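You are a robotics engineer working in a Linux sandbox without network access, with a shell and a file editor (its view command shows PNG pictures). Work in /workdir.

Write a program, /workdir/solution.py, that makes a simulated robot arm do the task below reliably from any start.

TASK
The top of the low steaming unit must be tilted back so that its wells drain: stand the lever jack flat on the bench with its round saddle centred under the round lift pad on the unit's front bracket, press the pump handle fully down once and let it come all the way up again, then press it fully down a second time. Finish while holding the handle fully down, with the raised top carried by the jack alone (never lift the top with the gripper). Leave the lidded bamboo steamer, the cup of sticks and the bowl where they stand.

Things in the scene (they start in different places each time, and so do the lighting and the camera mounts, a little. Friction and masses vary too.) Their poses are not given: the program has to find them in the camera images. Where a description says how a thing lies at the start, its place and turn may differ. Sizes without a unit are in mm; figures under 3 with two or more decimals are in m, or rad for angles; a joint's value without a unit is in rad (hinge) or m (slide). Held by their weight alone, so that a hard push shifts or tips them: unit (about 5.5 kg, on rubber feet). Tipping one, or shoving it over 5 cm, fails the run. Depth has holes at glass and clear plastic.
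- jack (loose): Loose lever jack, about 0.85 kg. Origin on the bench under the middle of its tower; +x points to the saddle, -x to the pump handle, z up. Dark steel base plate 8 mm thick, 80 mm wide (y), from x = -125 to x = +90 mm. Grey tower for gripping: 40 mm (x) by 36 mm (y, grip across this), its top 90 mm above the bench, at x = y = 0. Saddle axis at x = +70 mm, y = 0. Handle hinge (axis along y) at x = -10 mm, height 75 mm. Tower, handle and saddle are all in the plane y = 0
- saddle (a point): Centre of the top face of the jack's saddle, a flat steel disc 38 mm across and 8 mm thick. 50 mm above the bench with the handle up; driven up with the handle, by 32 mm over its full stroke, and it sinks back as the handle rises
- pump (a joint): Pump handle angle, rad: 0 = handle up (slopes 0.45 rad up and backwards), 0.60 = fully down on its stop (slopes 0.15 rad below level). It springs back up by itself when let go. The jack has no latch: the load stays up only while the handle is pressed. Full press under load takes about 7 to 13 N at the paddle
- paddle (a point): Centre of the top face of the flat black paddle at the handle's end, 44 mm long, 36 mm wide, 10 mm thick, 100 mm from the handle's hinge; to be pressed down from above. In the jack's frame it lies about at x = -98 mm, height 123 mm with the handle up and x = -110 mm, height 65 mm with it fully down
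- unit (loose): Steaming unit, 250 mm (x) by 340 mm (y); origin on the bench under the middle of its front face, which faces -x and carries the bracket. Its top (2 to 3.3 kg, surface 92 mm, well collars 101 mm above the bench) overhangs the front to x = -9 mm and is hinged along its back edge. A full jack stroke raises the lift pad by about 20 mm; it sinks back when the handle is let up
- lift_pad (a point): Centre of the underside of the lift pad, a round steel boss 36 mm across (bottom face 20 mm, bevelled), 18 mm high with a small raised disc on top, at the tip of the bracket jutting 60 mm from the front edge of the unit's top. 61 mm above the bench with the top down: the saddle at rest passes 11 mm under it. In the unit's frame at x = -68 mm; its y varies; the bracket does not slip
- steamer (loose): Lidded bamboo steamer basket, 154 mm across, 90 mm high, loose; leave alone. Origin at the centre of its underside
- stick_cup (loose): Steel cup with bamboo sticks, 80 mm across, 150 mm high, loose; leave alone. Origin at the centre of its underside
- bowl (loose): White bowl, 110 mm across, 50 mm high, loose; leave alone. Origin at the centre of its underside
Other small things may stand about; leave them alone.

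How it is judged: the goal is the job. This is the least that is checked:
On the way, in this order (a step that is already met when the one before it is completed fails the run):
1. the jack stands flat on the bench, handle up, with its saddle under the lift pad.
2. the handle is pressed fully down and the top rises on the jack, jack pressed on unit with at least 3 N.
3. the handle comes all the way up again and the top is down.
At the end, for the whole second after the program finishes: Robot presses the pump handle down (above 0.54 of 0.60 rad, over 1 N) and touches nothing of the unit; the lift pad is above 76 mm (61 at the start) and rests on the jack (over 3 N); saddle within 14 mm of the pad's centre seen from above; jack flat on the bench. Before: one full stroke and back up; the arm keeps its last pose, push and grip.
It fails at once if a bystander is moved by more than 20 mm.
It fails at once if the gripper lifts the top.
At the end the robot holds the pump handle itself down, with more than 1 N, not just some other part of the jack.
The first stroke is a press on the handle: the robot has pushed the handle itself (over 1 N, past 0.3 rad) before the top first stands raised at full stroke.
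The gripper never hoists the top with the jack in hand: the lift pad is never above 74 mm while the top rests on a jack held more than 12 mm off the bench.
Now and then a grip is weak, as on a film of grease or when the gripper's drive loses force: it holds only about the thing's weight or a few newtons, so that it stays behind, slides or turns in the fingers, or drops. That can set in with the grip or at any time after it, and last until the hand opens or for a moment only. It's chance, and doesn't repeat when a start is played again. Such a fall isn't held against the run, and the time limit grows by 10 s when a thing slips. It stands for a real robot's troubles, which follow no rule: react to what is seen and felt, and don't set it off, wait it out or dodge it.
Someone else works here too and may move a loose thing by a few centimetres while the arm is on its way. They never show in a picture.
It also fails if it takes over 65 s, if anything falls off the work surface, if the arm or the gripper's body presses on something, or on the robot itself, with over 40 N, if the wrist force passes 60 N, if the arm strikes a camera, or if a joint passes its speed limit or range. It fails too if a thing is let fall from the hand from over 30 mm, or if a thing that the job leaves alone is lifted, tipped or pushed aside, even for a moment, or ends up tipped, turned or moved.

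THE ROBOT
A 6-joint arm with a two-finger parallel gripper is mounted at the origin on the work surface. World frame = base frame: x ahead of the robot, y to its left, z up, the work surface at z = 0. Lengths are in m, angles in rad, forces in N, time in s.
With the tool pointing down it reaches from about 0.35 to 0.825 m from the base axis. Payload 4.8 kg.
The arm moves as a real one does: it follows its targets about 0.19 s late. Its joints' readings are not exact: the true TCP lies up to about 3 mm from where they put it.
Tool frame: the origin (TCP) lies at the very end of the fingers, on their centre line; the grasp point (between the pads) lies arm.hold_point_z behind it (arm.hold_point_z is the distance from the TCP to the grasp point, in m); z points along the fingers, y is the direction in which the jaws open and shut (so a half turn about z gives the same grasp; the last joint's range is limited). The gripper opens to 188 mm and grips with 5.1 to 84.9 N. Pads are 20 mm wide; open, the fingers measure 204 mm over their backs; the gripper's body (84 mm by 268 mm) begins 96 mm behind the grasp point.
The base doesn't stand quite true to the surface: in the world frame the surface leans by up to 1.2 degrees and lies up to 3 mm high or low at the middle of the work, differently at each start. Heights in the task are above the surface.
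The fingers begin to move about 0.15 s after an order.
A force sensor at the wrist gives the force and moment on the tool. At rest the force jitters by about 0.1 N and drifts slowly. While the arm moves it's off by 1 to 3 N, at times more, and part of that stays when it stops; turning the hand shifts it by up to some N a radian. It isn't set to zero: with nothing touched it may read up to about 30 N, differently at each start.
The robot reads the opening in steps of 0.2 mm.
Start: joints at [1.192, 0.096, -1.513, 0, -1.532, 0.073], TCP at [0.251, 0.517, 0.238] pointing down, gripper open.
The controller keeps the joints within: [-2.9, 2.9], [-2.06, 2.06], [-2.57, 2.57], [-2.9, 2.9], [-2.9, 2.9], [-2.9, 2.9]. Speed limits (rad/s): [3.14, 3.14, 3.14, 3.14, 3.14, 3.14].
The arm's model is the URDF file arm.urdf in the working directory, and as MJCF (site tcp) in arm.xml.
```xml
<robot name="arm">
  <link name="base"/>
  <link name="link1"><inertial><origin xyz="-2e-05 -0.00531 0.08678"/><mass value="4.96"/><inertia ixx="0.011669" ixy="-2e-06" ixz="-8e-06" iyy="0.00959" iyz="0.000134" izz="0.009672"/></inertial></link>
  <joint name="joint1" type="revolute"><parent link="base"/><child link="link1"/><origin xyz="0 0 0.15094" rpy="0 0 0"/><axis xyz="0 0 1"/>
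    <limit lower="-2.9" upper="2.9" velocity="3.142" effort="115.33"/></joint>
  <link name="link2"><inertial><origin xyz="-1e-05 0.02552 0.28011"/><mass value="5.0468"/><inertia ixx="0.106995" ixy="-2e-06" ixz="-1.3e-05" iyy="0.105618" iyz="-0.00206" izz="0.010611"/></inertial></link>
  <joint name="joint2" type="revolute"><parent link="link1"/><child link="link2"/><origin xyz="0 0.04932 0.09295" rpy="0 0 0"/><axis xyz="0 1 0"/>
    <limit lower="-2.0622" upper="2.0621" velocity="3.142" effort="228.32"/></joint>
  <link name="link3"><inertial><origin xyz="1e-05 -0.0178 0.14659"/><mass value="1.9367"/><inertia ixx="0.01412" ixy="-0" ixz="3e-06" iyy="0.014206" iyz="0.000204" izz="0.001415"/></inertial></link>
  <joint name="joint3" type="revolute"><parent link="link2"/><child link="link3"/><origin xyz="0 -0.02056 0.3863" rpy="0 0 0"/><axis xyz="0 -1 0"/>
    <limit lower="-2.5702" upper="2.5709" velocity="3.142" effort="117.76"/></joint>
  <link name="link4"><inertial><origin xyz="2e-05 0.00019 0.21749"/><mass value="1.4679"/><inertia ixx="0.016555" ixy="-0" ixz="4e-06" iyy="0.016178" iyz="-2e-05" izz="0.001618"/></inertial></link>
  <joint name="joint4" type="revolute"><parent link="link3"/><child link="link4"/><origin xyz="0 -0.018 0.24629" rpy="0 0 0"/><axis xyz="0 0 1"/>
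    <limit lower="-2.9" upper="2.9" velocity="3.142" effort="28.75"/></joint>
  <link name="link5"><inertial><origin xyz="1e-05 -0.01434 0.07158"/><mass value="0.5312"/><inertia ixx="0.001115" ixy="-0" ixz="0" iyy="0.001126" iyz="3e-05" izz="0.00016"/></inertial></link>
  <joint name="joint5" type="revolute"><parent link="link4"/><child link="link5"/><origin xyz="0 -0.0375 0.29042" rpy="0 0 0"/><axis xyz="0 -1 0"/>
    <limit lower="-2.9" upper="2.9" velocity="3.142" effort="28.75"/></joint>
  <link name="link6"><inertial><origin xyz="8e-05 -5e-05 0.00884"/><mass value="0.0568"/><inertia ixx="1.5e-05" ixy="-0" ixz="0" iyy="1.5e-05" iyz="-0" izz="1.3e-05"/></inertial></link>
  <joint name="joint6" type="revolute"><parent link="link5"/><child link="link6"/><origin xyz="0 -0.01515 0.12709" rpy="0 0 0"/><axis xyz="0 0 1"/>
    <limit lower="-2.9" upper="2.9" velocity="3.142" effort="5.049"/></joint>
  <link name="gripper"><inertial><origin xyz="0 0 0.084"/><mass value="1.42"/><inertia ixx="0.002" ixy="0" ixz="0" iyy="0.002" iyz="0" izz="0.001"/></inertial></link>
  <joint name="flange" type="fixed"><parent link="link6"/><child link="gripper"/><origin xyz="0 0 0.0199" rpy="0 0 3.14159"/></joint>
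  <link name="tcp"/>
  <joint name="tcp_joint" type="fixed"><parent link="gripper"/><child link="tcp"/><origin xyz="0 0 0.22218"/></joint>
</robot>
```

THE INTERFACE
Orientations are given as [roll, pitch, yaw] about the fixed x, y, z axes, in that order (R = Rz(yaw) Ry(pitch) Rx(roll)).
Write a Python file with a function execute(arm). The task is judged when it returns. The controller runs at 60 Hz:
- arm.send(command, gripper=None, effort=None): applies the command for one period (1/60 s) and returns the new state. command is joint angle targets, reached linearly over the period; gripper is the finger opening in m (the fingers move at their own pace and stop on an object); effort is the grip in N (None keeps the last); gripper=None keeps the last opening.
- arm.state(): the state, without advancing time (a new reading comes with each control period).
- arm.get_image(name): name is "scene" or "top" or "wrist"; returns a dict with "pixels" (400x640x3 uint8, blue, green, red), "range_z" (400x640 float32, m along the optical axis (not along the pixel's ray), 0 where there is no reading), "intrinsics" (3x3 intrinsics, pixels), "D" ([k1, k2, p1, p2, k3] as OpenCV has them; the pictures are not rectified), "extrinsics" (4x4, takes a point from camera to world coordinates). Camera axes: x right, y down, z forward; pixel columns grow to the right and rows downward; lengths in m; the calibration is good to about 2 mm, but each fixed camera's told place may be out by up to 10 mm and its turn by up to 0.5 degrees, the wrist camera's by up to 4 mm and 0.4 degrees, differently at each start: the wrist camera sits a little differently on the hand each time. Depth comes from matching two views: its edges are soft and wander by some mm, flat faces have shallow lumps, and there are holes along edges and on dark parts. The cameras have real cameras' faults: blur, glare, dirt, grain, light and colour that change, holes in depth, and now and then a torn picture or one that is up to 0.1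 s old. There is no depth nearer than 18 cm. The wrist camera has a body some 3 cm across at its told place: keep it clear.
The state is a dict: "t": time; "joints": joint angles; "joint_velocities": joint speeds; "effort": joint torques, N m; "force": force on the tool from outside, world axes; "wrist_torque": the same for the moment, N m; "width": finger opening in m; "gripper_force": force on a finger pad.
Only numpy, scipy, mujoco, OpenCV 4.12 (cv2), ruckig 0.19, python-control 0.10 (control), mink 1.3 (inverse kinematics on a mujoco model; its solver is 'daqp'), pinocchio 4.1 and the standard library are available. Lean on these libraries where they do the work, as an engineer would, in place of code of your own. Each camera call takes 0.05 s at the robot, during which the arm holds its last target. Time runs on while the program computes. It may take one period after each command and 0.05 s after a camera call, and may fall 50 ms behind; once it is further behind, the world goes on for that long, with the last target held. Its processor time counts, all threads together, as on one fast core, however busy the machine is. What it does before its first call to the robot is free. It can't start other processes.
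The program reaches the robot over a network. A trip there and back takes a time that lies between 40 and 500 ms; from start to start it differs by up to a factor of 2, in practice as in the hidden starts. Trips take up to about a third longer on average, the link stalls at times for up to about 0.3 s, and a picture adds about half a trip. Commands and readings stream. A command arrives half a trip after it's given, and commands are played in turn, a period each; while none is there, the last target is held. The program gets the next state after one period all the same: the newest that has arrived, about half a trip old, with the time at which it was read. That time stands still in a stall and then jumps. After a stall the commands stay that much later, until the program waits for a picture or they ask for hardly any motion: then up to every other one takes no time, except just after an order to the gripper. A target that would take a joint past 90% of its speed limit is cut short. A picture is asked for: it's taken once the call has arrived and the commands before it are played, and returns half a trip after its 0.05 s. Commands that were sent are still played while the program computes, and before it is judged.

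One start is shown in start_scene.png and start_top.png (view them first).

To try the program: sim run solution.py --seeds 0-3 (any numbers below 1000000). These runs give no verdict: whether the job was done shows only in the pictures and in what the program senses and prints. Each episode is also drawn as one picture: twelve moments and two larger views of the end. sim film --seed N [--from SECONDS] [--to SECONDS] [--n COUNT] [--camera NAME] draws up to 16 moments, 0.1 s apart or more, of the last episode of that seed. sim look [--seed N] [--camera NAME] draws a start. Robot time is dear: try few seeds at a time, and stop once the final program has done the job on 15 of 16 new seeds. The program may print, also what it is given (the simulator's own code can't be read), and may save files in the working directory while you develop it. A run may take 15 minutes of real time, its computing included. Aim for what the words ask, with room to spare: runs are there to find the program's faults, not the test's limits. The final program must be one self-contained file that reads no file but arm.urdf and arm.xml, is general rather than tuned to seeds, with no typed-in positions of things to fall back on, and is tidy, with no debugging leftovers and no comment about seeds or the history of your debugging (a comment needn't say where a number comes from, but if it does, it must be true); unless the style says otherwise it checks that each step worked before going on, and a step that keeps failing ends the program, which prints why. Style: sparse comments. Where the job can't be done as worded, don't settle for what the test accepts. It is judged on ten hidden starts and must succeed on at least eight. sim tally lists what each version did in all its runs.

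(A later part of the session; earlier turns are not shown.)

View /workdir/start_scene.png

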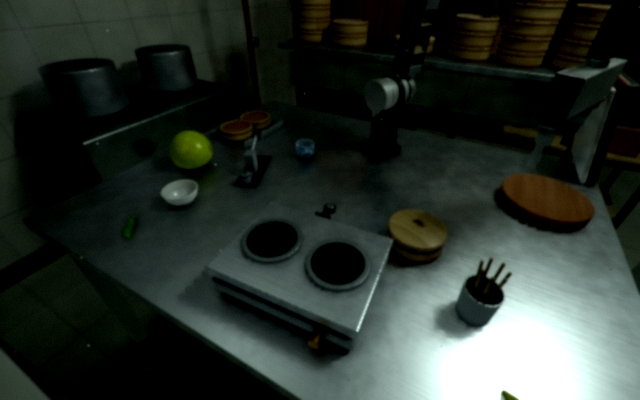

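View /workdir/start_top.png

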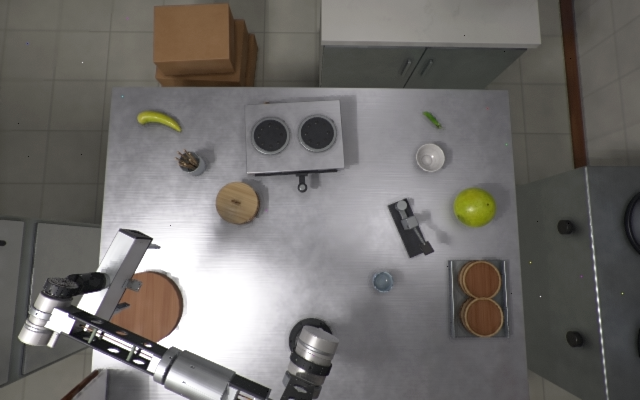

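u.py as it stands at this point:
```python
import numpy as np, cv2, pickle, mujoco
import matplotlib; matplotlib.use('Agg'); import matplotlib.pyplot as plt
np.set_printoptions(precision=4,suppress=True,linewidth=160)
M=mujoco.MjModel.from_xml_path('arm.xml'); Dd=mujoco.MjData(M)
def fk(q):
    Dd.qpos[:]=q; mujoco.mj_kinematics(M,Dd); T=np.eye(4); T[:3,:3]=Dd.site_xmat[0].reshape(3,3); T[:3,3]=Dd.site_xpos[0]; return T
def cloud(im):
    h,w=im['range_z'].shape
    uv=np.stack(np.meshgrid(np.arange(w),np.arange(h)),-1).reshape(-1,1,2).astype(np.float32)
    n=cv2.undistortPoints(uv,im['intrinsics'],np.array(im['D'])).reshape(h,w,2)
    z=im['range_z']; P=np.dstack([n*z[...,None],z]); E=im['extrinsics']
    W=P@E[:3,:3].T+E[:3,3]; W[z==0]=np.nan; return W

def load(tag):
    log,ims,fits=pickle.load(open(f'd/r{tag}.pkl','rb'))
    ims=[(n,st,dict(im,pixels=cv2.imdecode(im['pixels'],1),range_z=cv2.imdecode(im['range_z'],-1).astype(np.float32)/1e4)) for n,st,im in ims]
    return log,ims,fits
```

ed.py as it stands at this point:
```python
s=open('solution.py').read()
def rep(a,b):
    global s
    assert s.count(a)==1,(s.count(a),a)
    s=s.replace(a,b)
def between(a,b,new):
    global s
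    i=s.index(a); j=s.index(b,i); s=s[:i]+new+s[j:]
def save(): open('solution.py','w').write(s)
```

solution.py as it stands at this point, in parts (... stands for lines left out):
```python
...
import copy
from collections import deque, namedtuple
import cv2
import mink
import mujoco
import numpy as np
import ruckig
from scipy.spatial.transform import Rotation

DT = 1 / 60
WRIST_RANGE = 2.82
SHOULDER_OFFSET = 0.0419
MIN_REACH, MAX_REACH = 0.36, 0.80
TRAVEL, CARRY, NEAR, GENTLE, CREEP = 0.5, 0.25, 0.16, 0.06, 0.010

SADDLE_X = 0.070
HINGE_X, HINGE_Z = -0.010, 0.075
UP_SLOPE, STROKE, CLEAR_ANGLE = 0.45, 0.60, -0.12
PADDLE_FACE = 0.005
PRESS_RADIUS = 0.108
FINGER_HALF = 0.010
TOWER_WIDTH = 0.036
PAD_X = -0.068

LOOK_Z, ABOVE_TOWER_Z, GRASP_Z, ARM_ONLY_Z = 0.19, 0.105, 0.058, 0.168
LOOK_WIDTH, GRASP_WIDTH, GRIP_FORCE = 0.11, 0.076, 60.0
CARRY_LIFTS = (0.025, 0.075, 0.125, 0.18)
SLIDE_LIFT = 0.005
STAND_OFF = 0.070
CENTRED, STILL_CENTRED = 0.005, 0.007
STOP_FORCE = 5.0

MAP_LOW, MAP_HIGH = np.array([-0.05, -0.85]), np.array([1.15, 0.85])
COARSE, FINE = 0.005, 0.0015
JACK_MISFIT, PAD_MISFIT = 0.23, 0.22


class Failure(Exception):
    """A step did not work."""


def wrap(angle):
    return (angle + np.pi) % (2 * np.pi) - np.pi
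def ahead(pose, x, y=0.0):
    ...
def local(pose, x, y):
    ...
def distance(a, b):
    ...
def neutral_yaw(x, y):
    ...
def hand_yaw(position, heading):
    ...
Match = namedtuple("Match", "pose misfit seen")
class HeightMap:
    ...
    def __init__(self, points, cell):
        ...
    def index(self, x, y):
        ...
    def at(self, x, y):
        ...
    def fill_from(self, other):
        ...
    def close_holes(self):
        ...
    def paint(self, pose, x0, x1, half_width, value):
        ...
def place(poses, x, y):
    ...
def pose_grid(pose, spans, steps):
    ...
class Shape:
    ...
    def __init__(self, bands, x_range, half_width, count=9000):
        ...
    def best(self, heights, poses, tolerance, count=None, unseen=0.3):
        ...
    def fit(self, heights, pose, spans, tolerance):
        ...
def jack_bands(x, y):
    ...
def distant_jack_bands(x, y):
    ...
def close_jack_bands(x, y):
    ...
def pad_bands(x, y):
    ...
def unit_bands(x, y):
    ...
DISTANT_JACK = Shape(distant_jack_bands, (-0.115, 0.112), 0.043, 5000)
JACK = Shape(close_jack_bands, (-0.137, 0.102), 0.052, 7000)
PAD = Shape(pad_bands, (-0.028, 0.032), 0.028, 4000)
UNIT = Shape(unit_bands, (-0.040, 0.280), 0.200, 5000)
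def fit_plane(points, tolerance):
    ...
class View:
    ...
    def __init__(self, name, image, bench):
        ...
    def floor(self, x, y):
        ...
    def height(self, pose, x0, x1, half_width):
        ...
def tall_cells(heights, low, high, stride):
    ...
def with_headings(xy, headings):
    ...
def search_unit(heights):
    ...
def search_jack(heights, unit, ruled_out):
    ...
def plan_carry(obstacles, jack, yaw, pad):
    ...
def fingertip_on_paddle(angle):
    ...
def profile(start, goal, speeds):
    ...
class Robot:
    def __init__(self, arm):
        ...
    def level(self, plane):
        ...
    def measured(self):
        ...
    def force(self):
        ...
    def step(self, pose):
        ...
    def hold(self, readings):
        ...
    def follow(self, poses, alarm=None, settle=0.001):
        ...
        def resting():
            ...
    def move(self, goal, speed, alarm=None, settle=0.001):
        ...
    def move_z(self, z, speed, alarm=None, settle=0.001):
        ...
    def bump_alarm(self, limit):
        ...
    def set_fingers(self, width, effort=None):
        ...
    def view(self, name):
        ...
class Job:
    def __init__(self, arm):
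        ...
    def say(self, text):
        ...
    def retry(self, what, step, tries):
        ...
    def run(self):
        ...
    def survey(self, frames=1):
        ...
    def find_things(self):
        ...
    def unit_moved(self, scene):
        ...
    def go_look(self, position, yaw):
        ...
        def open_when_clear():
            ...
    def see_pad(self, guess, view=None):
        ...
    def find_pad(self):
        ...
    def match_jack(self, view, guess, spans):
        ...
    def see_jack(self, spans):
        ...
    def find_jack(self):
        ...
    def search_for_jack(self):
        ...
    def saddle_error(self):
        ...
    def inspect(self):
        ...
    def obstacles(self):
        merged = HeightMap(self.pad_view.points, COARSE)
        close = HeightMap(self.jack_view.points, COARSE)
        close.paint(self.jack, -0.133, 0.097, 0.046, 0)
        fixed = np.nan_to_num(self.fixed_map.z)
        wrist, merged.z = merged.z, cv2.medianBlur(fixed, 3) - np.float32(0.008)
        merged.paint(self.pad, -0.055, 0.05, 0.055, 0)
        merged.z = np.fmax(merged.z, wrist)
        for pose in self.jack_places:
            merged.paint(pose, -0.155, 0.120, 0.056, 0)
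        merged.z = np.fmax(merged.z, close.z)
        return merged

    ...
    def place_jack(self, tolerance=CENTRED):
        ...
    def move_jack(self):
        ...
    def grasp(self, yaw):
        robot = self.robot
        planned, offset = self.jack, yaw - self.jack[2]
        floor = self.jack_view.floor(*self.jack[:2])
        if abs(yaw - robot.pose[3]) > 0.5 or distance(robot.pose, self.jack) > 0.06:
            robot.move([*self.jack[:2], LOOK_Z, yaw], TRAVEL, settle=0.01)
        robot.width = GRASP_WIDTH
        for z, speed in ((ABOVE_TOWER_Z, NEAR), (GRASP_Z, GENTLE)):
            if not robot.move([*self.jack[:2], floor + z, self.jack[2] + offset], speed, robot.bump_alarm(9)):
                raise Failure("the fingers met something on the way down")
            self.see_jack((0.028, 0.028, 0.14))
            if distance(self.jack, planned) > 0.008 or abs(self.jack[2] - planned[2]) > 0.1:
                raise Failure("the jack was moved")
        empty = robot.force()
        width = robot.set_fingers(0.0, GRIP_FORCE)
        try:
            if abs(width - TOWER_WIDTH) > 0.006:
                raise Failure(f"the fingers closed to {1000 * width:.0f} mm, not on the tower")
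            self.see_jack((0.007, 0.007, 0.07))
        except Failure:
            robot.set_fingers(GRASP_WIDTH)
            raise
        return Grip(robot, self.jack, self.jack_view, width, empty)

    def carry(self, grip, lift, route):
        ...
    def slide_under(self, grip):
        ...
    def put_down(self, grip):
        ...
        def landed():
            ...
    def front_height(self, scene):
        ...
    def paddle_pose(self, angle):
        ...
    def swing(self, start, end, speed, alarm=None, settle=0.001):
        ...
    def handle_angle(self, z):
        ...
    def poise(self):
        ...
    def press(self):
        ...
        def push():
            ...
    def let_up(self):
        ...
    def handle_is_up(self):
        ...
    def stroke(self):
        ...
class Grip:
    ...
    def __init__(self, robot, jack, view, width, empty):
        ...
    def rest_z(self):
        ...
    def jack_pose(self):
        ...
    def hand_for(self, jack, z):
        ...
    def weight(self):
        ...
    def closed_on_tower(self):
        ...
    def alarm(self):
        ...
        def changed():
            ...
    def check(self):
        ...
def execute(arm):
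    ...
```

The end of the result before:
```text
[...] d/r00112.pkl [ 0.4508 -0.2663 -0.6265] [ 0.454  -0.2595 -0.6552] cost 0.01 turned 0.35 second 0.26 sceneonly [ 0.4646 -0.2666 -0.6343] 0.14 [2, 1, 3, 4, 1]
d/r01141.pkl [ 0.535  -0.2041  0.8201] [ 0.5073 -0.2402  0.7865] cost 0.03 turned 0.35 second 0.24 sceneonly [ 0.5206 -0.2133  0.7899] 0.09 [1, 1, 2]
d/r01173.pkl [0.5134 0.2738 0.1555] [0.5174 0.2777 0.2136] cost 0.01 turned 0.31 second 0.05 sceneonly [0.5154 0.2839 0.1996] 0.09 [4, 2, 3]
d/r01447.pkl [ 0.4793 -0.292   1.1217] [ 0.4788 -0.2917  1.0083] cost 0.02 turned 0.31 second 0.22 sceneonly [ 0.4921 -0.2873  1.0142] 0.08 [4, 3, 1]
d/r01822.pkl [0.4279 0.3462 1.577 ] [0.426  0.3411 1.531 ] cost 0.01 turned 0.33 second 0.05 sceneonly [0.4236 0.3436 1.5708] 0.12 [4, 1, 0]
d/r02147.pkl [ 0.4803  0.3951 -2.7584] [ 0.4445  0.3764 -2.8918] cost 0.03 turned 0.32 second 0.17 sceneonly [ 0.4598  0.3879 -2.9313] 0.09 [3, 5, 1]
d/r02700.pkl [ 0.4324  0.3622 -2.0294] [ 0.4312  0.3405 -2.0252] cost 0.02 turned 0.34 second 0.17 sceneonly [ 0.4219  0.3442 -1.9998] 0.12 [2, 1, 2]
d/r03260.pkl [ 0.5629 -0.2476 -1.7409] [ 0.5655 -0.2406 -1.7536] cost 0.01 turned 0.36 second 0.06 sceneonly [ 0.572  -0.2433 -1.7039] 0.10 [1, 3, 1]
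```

```bash
cd /workdir; cat > off9.py <<'E'
from u import *
import solution as S, glob
S.ARM_ONLY_Z=.5
for f in sorted(glob.glob('d/r*.pkl')):
    log,ims,fits=load(f[3:-4])
    P=S.View('scene',ims[1][2],np.eye(4)).points.reshape(-1,3);P=P[(P[:,0]>.56)&(P[:,0]<.75)&(abs(P[:,1])<.54)&(abs(P[:,1])>.3)&(P[:,2]>.125)&(P[:,2]<.25)]
    print(f,len(P),np.percentile(P[:,2],[90,100]) if len(P) else '',P[:,:2].mean(0))
E
python off9.py 2>/dev/null
```

```text
d/r00112.pkl 130 [0.1461 0.1496] [0.6143 0.4751]
d/r01141.pkl 131 [0.149  0.1534] [0.6382 0.4134]
d/r01173.pkl 157 [0.1468 0.1489] [0.6408 0.4193]
d/r01447.pkl 39 [0.1352 0.1394] [ 0.5939 -0.4415]
d/r01822.pkl 119 [0.1455 0.1502] [0.6409 0.4443]
d/r02147.pkl 156 [0.1443 0.1505] [0.6326 0.421 ]
d/r02700.pkl 27 [0.146  0.1487] [ 0.6667 -0.4423]
d/r03260.pkl 117 [0.1455 0.1488] [0.6323 0.4351]
```

```bash
cd /workdir; python - <<'E'
from ed import *
rep("0.19, 0.105, 0.058, 0.168","0.19, 0.105, 0.060, 0.168")
rep("TRAVEL, CARRY, NEAR, GENTLE, CREEP = 0.5, 0.25, 0.16, 0.06, 0.010","TRAVEL, CARRY, NEAR, GENTLE, FEEL, CREEP = 0.5, 0.25, 0.16, 0.06, 0.04, 0.010")
rep("(GRASP_Z, GENTLE)","(GRASP_Z, FEEL)")
rep('''        fixed = np.nan_to_num(self.fixed_map.z)
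        wrist, merged.z = merged.z, cv2.medianBlur(fixed, 3) - np.float32(0.008)
        merged.paint(self.pad, -0.055, 0.05, 0.055, 0)
        merged.z = np.fmax(merged.z, wrist)
''','''        merged.z = cv2.medianBlur(np.nan_to_num(merged.z), 3) - np.float32(FIXED_CAMERA_NOISE)
        merged.paint(self.pad, -0.055, 0.05, 0.055, 0)
        merged.z = np.fmax(merged.z, HeightMap(self.pad_view.points, COARSE).z)
''')
rep('''        merged = HeightMap(self.pad_view.points, COARSE)
        close = HeightMap(self.jack_view.points, COARSE)
        close.paint(self.jack, -0.133, 0.097, 0.046, 0)
''','''        """Heights of everything but the jack, from all cameras."""
        merged = copy.copy(self.fixed_map)
''')
rep('''        merged.z = np.fmax(merged.z, close.z)
''','''        close = HeightMap(self.jack_view.points, COARSE)
        close.paint(self.jack, -0.133, 0.097, 0.046, 0)
        merged.z = np.fmax(merged.z, close.z)
''')
rep("JACK_MISFIT, PAD_MISFIT = 0.23, 0.22\n","JACK_MISFIT, PAD_MISFIT = 0.23, 0.22\nFIXED_CAMERA_NOISE = 0.008\n")
save()
E
(cat solution.py; echo '
_p=plan_carry
def plan_carry(*a): return 0.075,_p(*a)[1]') > high.py; sim run high.py --seeds 15; cat solution.py; python -m pyflakes solution.py
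```

```text
seed 15: ran (37.17 s, 0.12 s of it while the program computed)
  peaks (forces smoothed over 0.04 s; joint_speed as a share of its limit): {'wrist_N': 23.45, 'joint_speed': 0.78}
  printed:
      2.6 s  lift pad at [ 0.593  0.137 -0.472]
      4.9 s  jack at [ 0.461 -0.31   1.76 ]
      9.1 s  carrying it 75 mm above the bench in 2 leg(s)
     20.9 s  saddle 3.3 mm from the pad's centre
     27.7 s  handle on its stop near 0.67 rad, load 8.7 N, push 19.5 N, top's front up 15 mm
     30.2 s  saddle 6.4 mm from the pad's centre
     35.8 s  handle on its stop near 0.67 rad, load 9.6 N, push 20.7 N, top's front up 14 mm
     35.8 s  done: holding the handle down with the top raised
seed 15 drawn, picture: /workdir/pics/film_23_15.png
1 run
"""Stand the lever jack under the steaming unit's lift pad and pump it twice.

Hand poses are (x, y, z, yaw), fingers down, in a frame levelled to the bench.
Poses of things on the bench are (x, y, heading).
"""
import copy
from collections import deque, namedtuple

import cv2
import mink
import mujoco
import numpy as np
import ruckig
from scipy.spatial.transform import Rotation

DT = 1 / 60
WRIST_RANGE = 2.82
SHOULDER_OFFSET = 0.0419
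MIN_REACH, MAX_REACH = 0.36, 0.80
TRAVEL, CARRY, NEAR, GENTLE, FEEL, CREEP = 0.5, 0.25, 0.16, 0.06, 0.04, 0.010

SADDLE_X = 0.070
HINGE_X, HINGE_Z = -0.010, 0.075
UP_SLOPE, STROKE, CLEAR_ANGLE = 0.45, 0.60, -0.12
PADDLE_FACE = 0.005
PRESS_RADIUS = 0.108
FINGER_HALF = 0.010
TOWER_WIDTH = 0.036
PAD_X = -0.068

LOOK_Z, ABOVE_TOWER_Z, GRASP_Z, ARM_ONLY_Z = 0.19, 0.105, 0.060, 0.168
LOOK_WIDTH, GRASP_WIDTH, GRIP_FORCE = 0.11, 0.076, 60.0
CARRY_LIFTS = (0.025, 0.075, 0.125, 0.18)
SLIDE_LIFT = 0.005
STAND_OFF = 0.070
CENTRED, STILL_CENTRED = 0.005, 0.007
STOP_FORCE = 5.0

MAP_LOW, MAP_HIGH = np.array([-0.05, -0.85]), np.array([1.15, 0.85])
COARSE, FINE = 0.005, 0.0015
JACK_MISFIT, PAD_MISFIT = 0.23, 0.22
FIXED_CAMERA_NOISE = 0.008


class Failure(Exception):
    """A step did not work."""


def wrap(angle):
    return (angle + np.pi) % (2 * np.pi) - np.pi


def ahead(pose, x, y=0.0):
    """Bench position of the point (x, y) in the frame of pose."""
    c, s = np.cos(pose[-1]), np.sin(pose[-1])
    return np.array([pose[0] + c * x - s * y, pose[1] + s * x + c * y])


def local(pose, x, y):
    c, s = np.cos(pose[-1]), np.sin(pose[-1])
    dx, dy = x - pose[0], y - pose[1]
    return c * dx + s * dy, c * dy - s * dx


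def distance(a, b):
    return float(np.hypot(a[0] - b[0], a[1] - b[1]))


def neutral_yaw(x, y):
    """Hand yaw at which the last joint is in the middle of its range."""
    return np.arctan2(y, x) + SHOULDER_OFFSET / np.hypot(x, y)


def hand_yaw(position, heading):
    """Reachable hand yaw along heading, or against it where the wrist cannot turn so far."""
    middle = neutral_yaw(position[0], position[1])
    turn = wrap(heading - middle)
    return middle + (turn if abs(turn) < WRIST_RANGE else wrap(turn + np.pi))


# ---------------------------------------------------------------- perception

Match = namedtuple("Match", "pose misfit seen")


class HeightMap:
    """Highest point per cell; NaN where nothing was seen."""

    def __init__(self, points, cell):
        self.cell = cell
        shape = np.ceil((MAP_HIGH - MAP_LOW) / cell).astype(int)
        self.z = np.full(shape, -np.inf, np.float32)
        points = points[np.isfinite(points[..., 2])]
        np.maximum.at(self.z, self.index(points[:, 0], points[:, 1]), points[:, 2])
        self.z[[0, -1], :] = self.z[:, [0, -1]] = -np.inf
        self.z[np.isinf(self.z)] = np.nan

    def index(self, x, y):
        return tuple(np.clip((v - low) / self.cell, 0, n - 1).astype(np.int32)
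                     for v, low, n in zip((x, y), MAP_LOW.tolist(), self.z.shape))

    def at(self, x, y):
        return self.z[self.index(x, y)]

    def fill_from(self, other):
        holes = cv2.morphologyEx(np.isnan(self.z).astype(np.uint8), cv2.MORPH_OPEN, np.ones((4, 4), np.uint8))
        self.z = np.where((holes > 0) & np.isnan(self.z), other.z, self.z)
        return self

    def close_holes(self):
        """Give specks their neighbours' height and larger holes the bench's."""
        known = np.nan_to_num(self.z)
        self.z = np.where(np.isnan(self.z), cv2.medianBlur(known, 3), known)
        return self

    def paint(self, pose, x0, x1, half_width, value):
        corners = [ahead(pose, x, y) for x, y in
                   ((x0, -half_width), (x1, -half_width), (x1, half_width), (x0, half_width))]
        cells = ((np.array(corners) - MAP_LOW) / self.cell).astype(np.int32)
        cv2.fillConvexPoly(self.z, np.ascontiguousarray(cells[:, ::-1]), value)


def place(poses, x, y):
    """Points (x, y) carried to each of many poses."""
    poses = poses.astype(np.float32)[..., None]
    c, s = np.cos(poses[..., 2, :]), np.sin(poses[..., 2, :])
    return poses[..., 0, :] + c * x - s * y, poses[..., 1, :] + s * x + c * y


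def pose_grid(pose, spans, steps):
    axes = [np.arange(-round(span / step), round(span / step) + 1) * step
            for span, step in zip(spans, steps)]
    x, y, turn = (a.ravel() for a in np.meshgrid(*axes))
    return np.c_[ahead(pose, x, y).T, pose[2] + turn]


class Shape:
    """A thing seen from above: sample points, each with the band of heights expected there."""

    def __init__(self, bands, x_range, half_width, count=9000):
        rng = np.random.default_rng(0)
        x, y = rng.uniform(*x_range, count), rng.uniform(-half_width, half_width, count)
        low, high = bands(x, y)
        near_edge = np.zeros(count, bool)
        reach = 0.035 * (x_range[1] - x_range[0])
        for dx, dy in ((reach, 0), (-reach, 0), (0, reach), (0, -reach)):
            near_edge |= ~np.isclose(bands(x + dx, y + dy)[1], high, atol=0.015)
        keep = np.isfinite(high) & (near_edge | (rng.random(count) < 0.3))
        self.x, self.y, self.low, self.high = (v[keep].astype(np.float32) for v in (x, y, low, high))

    def best(self, heights, poses, tolerance, count=None, unseen=0.3):
        part = slice(count)
        z = heights.at(*place(poses, self.x[part], self.y[part]))
        error = np.maximum(np.maximum(self.low[part] - z, z - self.high[part]), 0)
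        cost = np.minimum(error / tolerance, 1) ** 2
        seen = np.isfinite(cost)
        i = np.where(seen, cost, np.float32(unseen)).mean(axis=1).argmin()
        return Match(poses[i], cost[i][seen[i]].mean() if seen[i].any() else 1.0, seen[i].mean())

    def fit(self, heights, pose, spans, tolerance):
        """Coarse-to-fine search within spans (x, y, heading) of pose; a span of 0 fixes that value."""
        steps = np.array([0.007, 0.007, 0.07])
        free = np.array(spans) > 0
        match = self.best(heights, pose_grid(pose, spans, steps), max(tolerance, 0.008), 350)
        for _ in range(3):
            match = self.best(heights, pose_grid(match.pose, steps * 0.8 * free, steps * 0.4), tolerance)
            steps *= 0.4
        return match


def jack_bands(x, y):
    z = np.zeros_like(x)
    handle = HINGE_Z + (HINGE_X - x) * np.tan(UP_SLOPE) + PADDLE_FACE / np.cos(UP_SLOPE)
    for inside, height in (
            ((x > -0.125) & (x < 0.090) & (abs(y) < 0.040), 0.008),
            ((x > 0) & (x < SADDLE_X) & (abs(y) < 0.010), 0.020),
            (np.hypot(x - SADDLE_X, y) < 0.019, 0.050),
            ((x > -0.080) & (x < 0) & (abs(y) < 0.006), handle),
            ((x > -0.118) & (x < -0.078) & (abs(y) < 0.018), handle),
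            ((abs(x) < 0.020) & (abs(y) < TOWER_WIDTH / 2), 0.090)):
        z = np.where(inside, height, z)
    return np.where(z > 0, z, -np.inf), z


def distant_jack_bands(x, y):
    """From afar edges are blurred: only the cores of the high parts, and the space around, count."""
    z = jack_bands(x, y)[1]
    core = ((abs(y) < 0.009) & ((abs(x) < 0.012) | (abs(x - SADDLE_X) < 0.010) | (abs(x + 0.098) < 0.012))
            | (abs(y) < 0.003) & (x > -0.09) & (x < 0))
    around = (abs(y) > 0.040) | (x > 0.108)
    return np.where(core, z - 0.012, -np.inf), np.select([core, around], [z + 0.008, 0.02], np.inf)


def close_jack_bands(x, y):
    """From close by, the camera may see past the paddle to the plate beneath it."""
    low, high = jack_bands(x, y)
    return np.where(x < -0.078, np.minimum(low, 0.008), low), high


def pad_bands(x, y):
    bracket = (np.hypot(x, y) < 0.017) | ((x > 0) & (abs(y) < 0.0105))
    return np.where(bracket, 0.076, -np.inf), np.where(bracket, 0.083, 0.062)


def unit_bands(x, y):
    top = (x > -0.009) & (x < 0.250) & (abs(y) < 0.176)
    return np.where(top, 0.088, -np.inf), np.where(top, 0.103, 0.040)


DISTANT_JACK = Shape(distant_jack_bands, (-0.115, 0.112), 0.043, 5000)
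JACK = Shape(close_jack_bands, (-0.137, 0.102), 0.052, 7000)
PAD = Shape(pad_bands, (-0.028, 0.032), 0.028, 4000)
UNIT = Shape(unit_bands, (-0.040, 0.280), 0.200, 5000)


def fit_plane(points, tolerance):
    """Slopes and offset of the bench among points."""
    p = points[::4, ::4].reshape(-1, 3)
    p = p[(abs(p[:, 2]) < 0.05) & (np.hypot(p[:, 0], p[:, 1]) < 0.9)]
    if len(p) < 300:
        return None
    a = np.c_[p[:, :2], np.ones(len(p))]
    plane = np.array([0, 0, np.median(p[:, 2])])
    for scale in (3, 2, 1, 1):
        near = abs(a @ plane - p[:, 2]) < scale * tolerance
        plane = np.linalg.lstsq(a[near], p[near, 2], rcond=None)[0]
    return plane


class View:
    """One depth picture as bench-frame points, with z measured from the bench it shows."""
    rays = {}

    def __init__(self, name, image, bench):
        depth = image["range_z"]
        if name not in self.rays:
            v, u = np.indices(depth.shape, np.float32)
            flat = cv2.undistortPoints(np.dstack([u, v]).reshape(-1, 1, 2),
                                       np.asarray(image["intrinsics"]), np.asarray(image["D"]))
            self.rays[name] = np.dstack([flat.reshape(*depth.shape, 2), np.ones_like(u)])
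        camera = (np.linalg.inv(bench) @ image["extrinsics"])[:3]
        points = cv2.transform(self.rays[name] * depth[..., None], camera)
        # Pixels that straddle an edge hang in mid-air.
        box = np.ones((3, 3), np.uint8)
        step = cv2.dilate(depth, box) - cv2.erode(np.where(depth > 0, depth, np.float32(9)), box)
        own = ((points[..., 2] > ARM_ONLY_Z) & (depth > 0)).astype(np.uint8)
        points[(depth <= 0) | (step > 0.035 * depth) | (cv2.dilate(own, box, iterations=3) > 0)] = np.nan
        self.plane = fit_plane(points, 0.002 if name == "wrist" else 0.010)
        if self.plane is not None:
            points[..., 2] -= self.floor(points[..., 0], points[..., 1])
        self.depth, self.points = depth, points

    def floor(self, x, y):
        a, b, c = self.plane.tolist()
        return a * x + b * y + c

    def height(self, pose, x0, x1, half_width):
        """Median height over a rectangle in the frame of pose."""
        x, y = local(pose, self.points[..., 0], self.points[..., 1])
        z = self.points[..., 2][(x > x0) & (x < x1) & (abs(y) < half_width)]
        return float(np.median(z)) if len(z) > 15 else np.nan


def tall_cells(heights, low, high, stride):
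    cells = np.argwhere((heights.z[::stride, ::stride] > low) & (heights.z[::stride, ::stride] < high))
    xy = MAP_LOW + (cells * stride + 0.5) * heights.cell
    return xy[np.hypot(*xy.T) > 0.3]


def with_headings(xy, headings):
    return np.c_[np.repeat(xy, len(headings), axis=0), np.tile(headings, len(xy))]


def search_unit(heights):
    """The unit anywhere on the bench, with its front on the robot's side."""
    centres = tall_cells(heights, 0.08, 0.115, 4)
    if not len(centres):
        raise Failure("the steaming unit is not in view")
    poses = with_headings(centres, np.arange(-0.75, 0.76, 0.125))
    poses[:, :2] = ahead(poses.T, -0.12).T
    rough = UNIT.best(heights, poses, 0.03, 250, unseen=0.6)
    match = UNIT.fit(heights, rough.pose, (0.028, 0.028, 0.14), 0.025)
    if match.misfit > 0.3:
        raise Failure("nothing in view has the shape of the steaming unit")
    return match.pose


def search_jack(heights, unit, ruled_out):
    towers = tall_cells(heights, 0.06, 0.115, 2)
    x, y = local(unit, *towers.T)
    keep = ((x < -0.02) | (abs(y) > 0.19)) & (np.hypot(*towers.T) < MAX_REACH + 0.03)
    for pose in ruled_out:
        keep &= np.hypot(*(towers - pose[:2]).T) > 0.03
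    if not keep.any():
        raise Failure("the jack is not in view")
    heights = copy.copy(heights).close_holes()
    poses = with_headings(towers[keep], np.arange(-np.pi, np.pi, np.pi / 24))
    rough = DISTANT_JACK.best(heights, poses, 0.03, 160)
    return DISTANT_JACK.fit(heights, rough.pose, (0.014, 0.014, 0.14), 0.03).pose


# ------------------------------------------------------------------ planning

def plan_carry(obstacles, jack, yaw, pad):
    """Lowest clear route from jack to a spot facing the pad, as (lift, jack poses).

    yaw is the hand's yaw on the jack, which fixes how far it can turn either way.
    """
    rng = np.random.default_rng(0)
    count = 900
    skew = rng.choice([0, 0, 0, -0.25, 0.25, -0.5, 0.5], count)
    goal = np.tile(pad, (count, 1))
    goal[:, 2] += skew
    goal[:, :2] = ahead(goal.T, -SADDLE_X - STAND_OFF).T
    middle = neutral_yaw(goal[:, 0], goal[:, 1])
    goal[:, 2] = jack[2] - yaw + middle + wrap(goal[:, 2] - jack[2] + yaw - middle)

    shares = np.sort(rng.random((count, 2, 1)), axis=1)
    vias = jack + shares * (goal - jack)[:, None]
    detour = rng.normal(0, 1, vias.shape) * [0.07, 0.07, 0.5] * rng.random((count, 1, 1)) * 1.5
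    stops = np.digitize(np.arange(count), [40, 450])
    vias += detour * (stops > 0)[:, None, None]
    vias[stops == 1, 1] = (vias[stops == 1, 0] + goal[stops == 1]) / 2
    knots = np.concatenate([np.tile(jack, (count, 1, 1)), vias, goal[:, None]], axis=1)
    legs = np.diff(knots, axis=1)
    lengths = np.linalg.norm(legs * [1, 1, 0.13], axis=2)
    t = np.linspace(0, 1, 15)[1:, None]
    route = (knots[:, :-1, None] + t * legs[:, :, None]).reshape(count, -1, 3)

    radius = np.hypot(route[..., 0], route[..., 1])
    twist = route[..., 2] - jack[2] + yaw - neutral_yaw(route[..., 0], route[..., 1])
    start_radius = np.hypot(*jack[:2])
    reachable = ((radius > np.minimum(min(MIN_REACH, start_radius), radius[:, -1:]) - 0.01)
                 & (radius < max(MAX_REACH, start_radius) + 0.01)
                 & (abs(twist) < WRIST_RANGE + 0.04)).all(axis=1)
    side = np.linspace(-0.125, 0.090, 9)
    outline = np.array([(x, y) for x in side for y in (-0.04, 0.04)]
                       + [(side[0], 0), (side[-1], 0)], np.float32).T
    cells = obstacles.index(*place(route, *outline))
    start_cells = obstacles.index(*place(jack, *outline))
    weights = np.repeat(lengths, len(t), axis=1) / len(t)

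    for lift in CARRY_LIFTS:
        blocked = cv2.medianBlur((obstacles.z > lift - 0.012).astype(np.uint8), 3)
        room = cv2.distanceTransform(1 - blocked, cv2.DIST_L2, 5) * obstacles.cell
        gap = room[cells].min(axis=2)
< truncated lines 360-557 >
...obot.pose[3] - yaw) > 0.3
        if far and robot.pose[2] < LOOK_Z - 0.01:
            robot.move_z(LOOK_Z, CARRY, settle=0)

        def open_when_clear():
            if robot.pose[2] > 0.14:
                robot.width = LOOK_WIDTH
        robot.move([*position, LOOK_Z, yaw], TRAVEL if far else CARRY, open_when_clear)
        robot.set_fingers(LOOK_WIDTH)

    def see_pad(self, guess, view=None):
        for _ in range(3):
            view = view or self.robot.view("wrist")
            match = PAD.fit(HeightMap(view.points, FINE).close_holes(), guess, (0.056, 0.07, 0), 0.006)
            if match.misfit < PAD_MISFIT:
                self.pad = match.pose
                return view
            view = None
        self.pad = None
        raise Failure("the lift pad is not where it should be")

    def find_pad(self):
        front = np.r_[ahead(self.unit, PAD_X), self.unit[2]]
        guess = PAD.best(self.fixed_map, pose_grid(front, (0.01, 0.15, 0), (0.005, 0.005, 1)), 0.03, 600).pose
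        self.go_look(ahead(guess, -0.05), hand_yaw(guess, guess[2]))
        try:
            self.pad_view = self.see_pad(guess)
        except Failure:
            self.find_things()
            raise
        self.say(f"lift pad at {np.round(self.pad, 3)}")

    def match_jack(self, view, guess, spans):
        heights = HeightMap(view.points, FINE)
        if self.pad is not None:
            heights.paint(self.pad, -0.024, 0.1, 0.026, np.nan)
        return JACK.fit(heights, guess, spans, 0.006)

    def see_jack(self, spans):
        for _ in range(3):
            view = self.robot.view("wrist")
            match = self.match_jack(view, self.jack, spans)
            if match.misfit < JACK_MISFIT and match.seen > 0.12:
                self.jack, self.jack_view = match.pose, view
                return
        raise Failure("the jack is not standing where it should be")

    def find_jack(self):
        yaw = hand_yaw(self.jack, self.jack[2])
        backwards = abs(wrap(yaw - self.jack[2])) > np.pi / 2
        self.go_look(ahead(self.jack, 0.0 if backwards else -0.025), yaw)
        try:
            self.see_jack((0.063, 0.063, 0.42))
        except Failure:
            self.search_for_jack()
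            raise
        self.jack_places.append(self.jack)

    def search_for_jack(self):
        """Look for the lost jack in the wrist camera's whole picture, then with the fixed cameras."""
        view = self.robot.view("wrist")
        heights = HeightMap(view.points, COARSE)
        if len(tall_cells(heights, 0.08, 0.1, 2)):
            guess = search_jack(heights, self.unit, [])
            if self.match_jack(view, guess, (0.014, 0.014, 0.14)).misfit < JACK_MISFIT:
                self.jack = guess
                return
        self.ruled_out = [*self.ruled_out[-1:], self.jack]
        self.survey()
        self.jack = search_jack(self.fixed_map, self.unit, self.ruled_out)

    def saddle_error(self):
        return distance(ahead(self.jack, SADDLE_X), self.pad)

    def inspect(self):
        """Measure the jack, and the pad too if it is in the same picture."""
        if self.pad is None:
            self.find_pad()
        self.find_jack()
        if self.saddle_error() < 0.03:
            self.see_pad(self.pad, self.jack_view)

    def obstacles(self):
        """Heights of everything but the jack, from all cameras."""
        merged = copy.copy(self.fixed_map)
        merged.z = cv2.medianBlur(np.nan_to_num(merged.z), 3) - np.float32(FIXED_CAMERA_NOISE)
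        merged.paint(self.pad, -0.055, 0.05, 0.055, 0)
        merged.z = np.fmax(merged.z, HeightMap(self.pad_view.points, COARSE).z)
        for pose in self.jack_places:
            merged.paint(pose, -0.155, 0.120, 0.056, 0)
        close = HeightMap(self.jack_view.points, COARSE)
        close.paint(self.jack, -0.133, 0.097, 0.046, 0)
        merged.z = np.fmax(merged.z, close.z)
        return merged

    # Placing the jack

    def place_jack(self, tolerance=CENTRED):
        self.inspect()
        for _ in range(2):
            if self.saddle_error() < tolerance:
                break
            self.move_jack()
            self.inspect()
        if self.saddle_error() >= tolerance:
            raise Failure(f"the saddle is still {1000 * self.saddle_error():.0f} mm from the pad")
        self.just_placed = True
        self.say(f"saddle {1000 * self.saddle_error():.1f} mm from the pad's centre")

    def move_jack(self):
        self.say(f"jack at {np.round(self.jack, 3)}")
        yaw = hand_yaw(self.jack, self.jack[2])
        backwards = abs(wrap(yaw - self.jack[2])) > np.pi / 2
        lined_up = self.saddle_error() < STAND_OFF + 0.02 and abs(wrap(self.jack[2] - self.pad[2])) < 0.7
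        if not lined_up:
            if self.unit_moved(self.survey()):
                raise Failure("the unit was moved")
            lift, route = plan_carry(self.obstacles(), self.jack, yaw, self.pad)
        grip = self.grasp(yaw)
        try:
            if lined_up:
                self.robot.move_z(grip.rest_z + SLIDE_LIFT, GENTLE, self.robot.bump_alarm(16))
            else:
                self.say(f"carrying it {1000 * lift:.0f} mm above the bench in {len(route)} leg(s)")
                self.carry(grip, lift, route)
            grip.check()
            # Gripped backwards, the saddle is out of sight: set it down and take it the other way.
            if not backwards:
                self.slide_under(grip)
        finally:
            self.put_down(grip)

    def grasp(self, yaw):
        robot = self.robot
        planned, offset = self.jack, yaw - self.jack[2]
        floor = self.jack_view.floor(*self.jack[:2])
        if abs(yaw - robot.pose[3]) > 0.5 or distance(robot.pose, self.jack) > 0.06:
            robot.move([*self.jack[:2], LOOK_Z, yaw], TRAVEL, settle=0.01)
        robot.width = GRASP_WIDTH
        for z, speed in ((ABOVE_TOWER_Z, NEAR), (GRASP_Z, FEEL)):
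            if not robot.move([*self.jack[:2], floor + z, self.jack[2] + offset], speed, robot.bump_alarm(9)):
                raise Failure("the fingers met something on the way down")
            self.see_jack((0.028, 0.028, 0.14))
            if distance(self.jack, planned) > 0.008 or abs(self.jack[2] - planned[2]) > 0.1:
                raise Failure("the jack was moved")
        empty = robot.force()
        width = robot.set_fingers(0.0, GRIP_FORCE)
        try:
            if abs(width - TOWER_WIDTH) > 0.006:
                raise Failure(f"the fingers closed to {1000 * width:.0f} mm, not on the tower")
            self.see_jack((0.007, 0.007, 0.07))
        except Failure:
            robot.set_fingers(GRASP_WIDTH)
            raise
        return Grip(robot, self.jack, self.jack_view, width, empty)

    def carry(self, grip, lift, route):
        robot = self.robot
        robot.move_z(grip.rest_z + lift, NEAR, robot.bump_alarm(20), settle=0.002)
        if lift > CARRY_LIFTS[0] or grip.weight() < 5:
            grip.check()
        for leg, pose in enumerate(route, 1):
            last = leg == len(route)
            if last:
                grip.floor = self.pad_view.floor(*pose[:2])
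            goal = grip.hand_for(pose, grip.rest_z + lift)
            for _ in range(3):
                if robot.move(goal, CARRY, grip.alarm(), settle=0.0015 if last else 0.012):
                    break
                grip.check()
            else:
                raise Failure("the jack keeps meeting resistance")
        if lift > CARRY_LIFTS[0]:
            robot.move_z(grip.rest_z + CARRY_LIFTS[0], NEAR, grip.alarm())

    def slide_under(self, grip):
        robot = self.robot
        heading = grip.jack_pose()[2]
        goal = np.r_[ahead([*self.pad[:2], heading], -SADDLE_X), heading]
        z = grip.rest_z + SLIDE_LIFT
        if not (robot.move_z(z, GENTLE, grip.alarm(), settle=0.002)
                and robot.move(grip.hand_for(goal, z), GENTLE, robot.bump_alarm(7))):
            raise Failure("the jack slipped or met something on its way under the pad")

    def put_down(self, grip):
        """Lower the jack until the bench takes its weight, and let go."""
        robot = self.robot

        def landed():
            return grip.weight() < 2.5
        for z, speed in ((grip.rest_z + SLIDE_LIFT + 0.002, GENTLE), (grip.rest_z - 0.004, CREEP)):
            if robot.pose[2] > z and grip.closed_on_tower() and not landed():
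                robot.move_z(z, speed, landed, settle=0.002)
        self.jack = grip.jack_pose()
        robot.set_fingers(GRASP_WIDTH)

    # Pumping

    def front_height(self, scene):
        return scene.height(self.unit_mark, 0.005, 0.045, 0.14)

    def paddle_pose(self, angle):
        x, z = fingertip_on_paddle(angle)
        position = ahead(self.jack, x)
        return np.r_[position, self.jack_view.floor(*position) + z, hand_yaw(position, self.jack[2])]

    def swing(self, start, end, speed, alarm=None, settle=0.001):
        angles = profile([start], [end], [speed / PRESS_RADIUS])
        return self.robot.follow((self.paddle_pose(a[0]) for a in angles), alarm, settle)

    def handle_angle(self, z):
        angles = np.linspace(-0.2, STROKE + 0.2, 41)
        return np.interp(-z, [-self.paddle_pose(a)[2] for a in angles], angles)

    def poise(self):
        """Bring the shut fingers just above the paddle; returns the height of the top's front."""
        robot = self.robot
        above = self.paddle_pose(CLEAR_ANGLE)
        robot.width, robot.effort = 0.0, 30.0
        robot.move([*above[:2], above[2] + 0.012, above[3]], CARRY, settle=0)
        robot.move(above, NEAR, settle=0.002)
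        robot.set_fingers(0.0)
        match = self.match_jack(robot.view("wrist"), self.jack, (0.035, 0.035, 0.14))
        if match.misfit < JACK_MISFIT and distance(match.pose, self.jack) > 0.007:
            raise Failure("the jack was moved")
        scene = robot.view("scene")
        if self.unit_moved(HeightMap(scene.points, COARSE)):
            raise Failure("the unit was moved")
        return self.front_height(scene)

    def press(self):
        """Push the handle onto its stop and confirm that the top has risen."""
        robot = self.robot
        top_down = self.poise()
        robot.hold(7)
        free = robot.force()[2]

        def push():
            return robot.force()[2] - free
        angle = self.stop_angle - 0.06 if self.stop_angle else STROKE - 0.06
        self.stop_angle = None
        if not self.swing(CLEAR_ANGLE, angle, GENTLE, lambda: push() > 26, settle=0):
            raise Failure("the handle is blocked")
        robot.hold(24)
        load = min(push(), 16.0)
        while push() < load + STOP_FORCE:
            if angle > STROKE + 0.2:
                raise Failure("the handle's stop was not felt")
            if robot.step(self.paddle_pose(angle)):
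                angle += CREEP * DT / PRESS_RADIUS
        # The arm runs behind its targets: take back the part it has not yet played.
        angle -= 0.012
        robot.step(self.paddle_pose(angle))
        robot.hold(20)
        rise = self.front_height(robot.view("scene")) - top_down
        robot.hold(7)
        reached = self.handle_angle(robot.measured()[2])
        self.say(f"handle on its stop near {reached:.2f} rad, load {load:.1f} N, push {push():.1f} N, "
                 f"top's front up {1000 * rise:.0f} mm")
        raised = rise > 0.011 if np.isfinite(rise) else load > 5
        if reached < STROKE - 0.12 or push() < load + 2 or not raised:
            raise Failure("the stroke did not raise the top fully")
        self.stop_angle = angle

    def let_up(self):
        self.swing(self.handle_angle(self.robot.pose[2]), CLEAR_ANGLE, 1.5 * GENTLE, settle=0)

    def handle_is_up(self):
        x, y = local(self.jack, self.jack_view.points[..., 0], self.jack_view.points[..., 1])
        z = self.jack_view.points[..., 2]
        handle = (x > -0.11) & (x < -0.05) & (abs(y) < np.where(x < -0.083, 0.014, 0.004)) & (z > 0.04)
        sag = jack_bands(x[handle], y[handle])[1] - z[handle]
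        return len(sag) > 10 and np.median(sag) < 0.004

    def stroke(self):
        """Check that the jack is centred, its handle up and the top down, then press."""
        if not self.just_placed:
            self.retry("centring the jack", lambda: self.place_jack(STILL_CENTRED), 4)
        self.just_placed = False
        if not self.handle_is_up():
            raise Failure("the handle is not all the way up")
        try:
            self.press()
        except Failure:
            self.let_up()
            raise


class Grip:
    """The jack in the hand, as it was when the fingers closed."""

    def __init__(self, robot, jack, view, width, empty):
        self.robot, self.view, self.width, self.empty = robot, view, width, empty
        hand = robot.measured()
        self.offset = np.r_[local(hand, *jack[:2]), jack[2] - hand[3]]
        self.floor = view.floor(*hand[:2])
        self.height = hand[2] - self.floor
        x, y = local(jack, view.points[..., 0], view.points[..., 1])
        self.pixels = ((abs(x) > 0.025) & (x > -0.12) & (x < 0.086) & (abs(y) < 0.036)
                       & (view.points[..., 2] > 0.005) & (view.points[..., 2] < 0.055))

    @property
    def rest_z(self):
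        return self.floor + self.height

    def jack_pose(self):
        hand = self.robot.measured()
        return np.r_[ahead(hand, *self.offset[:2]), hand[3] + self.offset[2]]

    def hand_for(self, jack, z):
        yaw = jack[2] - self.offset[2]
        return np.r_[ahead([*jack[:2], yaw], *-self.offset[:2]), z, yaw]

    def weight(self):
        return self.empty[2] - self.robot.force()[2]

    def closed_on_tower(self):
        return abs(self.robot.state["width"] - self.width) < 0.004

    def alarm(self):
        """Goes off when the load on the wrist changes abruptly or the fingers lose the tower."""
        usual = self.robot.force()

        def changed():
            change = self.robot.force() - usual
            usual[:] += 0.02 * change
            return abs(change[2]) > 4.5 or np.hypot(*change[:2]) > 9 or not self.closed_on_tower()
        return changed

    def check(self):
        """Compare the wrist camera's picture with the one taken on gripping; update the rest height."""
        for _ in range(2):
            self.robot.hold(4)
            view = self.robot.view("wrist")
            both = self.pixels & np.isfinite(view.points[..., 2])
            if not self.closed_on_tower() or both.sum() < 200:
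                continue
            lift = max(float(np.median((view.points - self.view.points)[both][:, 2])), 0)
            self.floor = self.robot.measured()[2] - lift - self.height
            if np.mean(abs(view.depth - self.view.depth)[both] < 0.003) > 0.75:
                return
        raise Failure("the jack slipped in the fingers")


def execute(arm):
    try:
        Job(arm).run()
    except Failure as failure:
        print(f"Stopped: {failure}")
```

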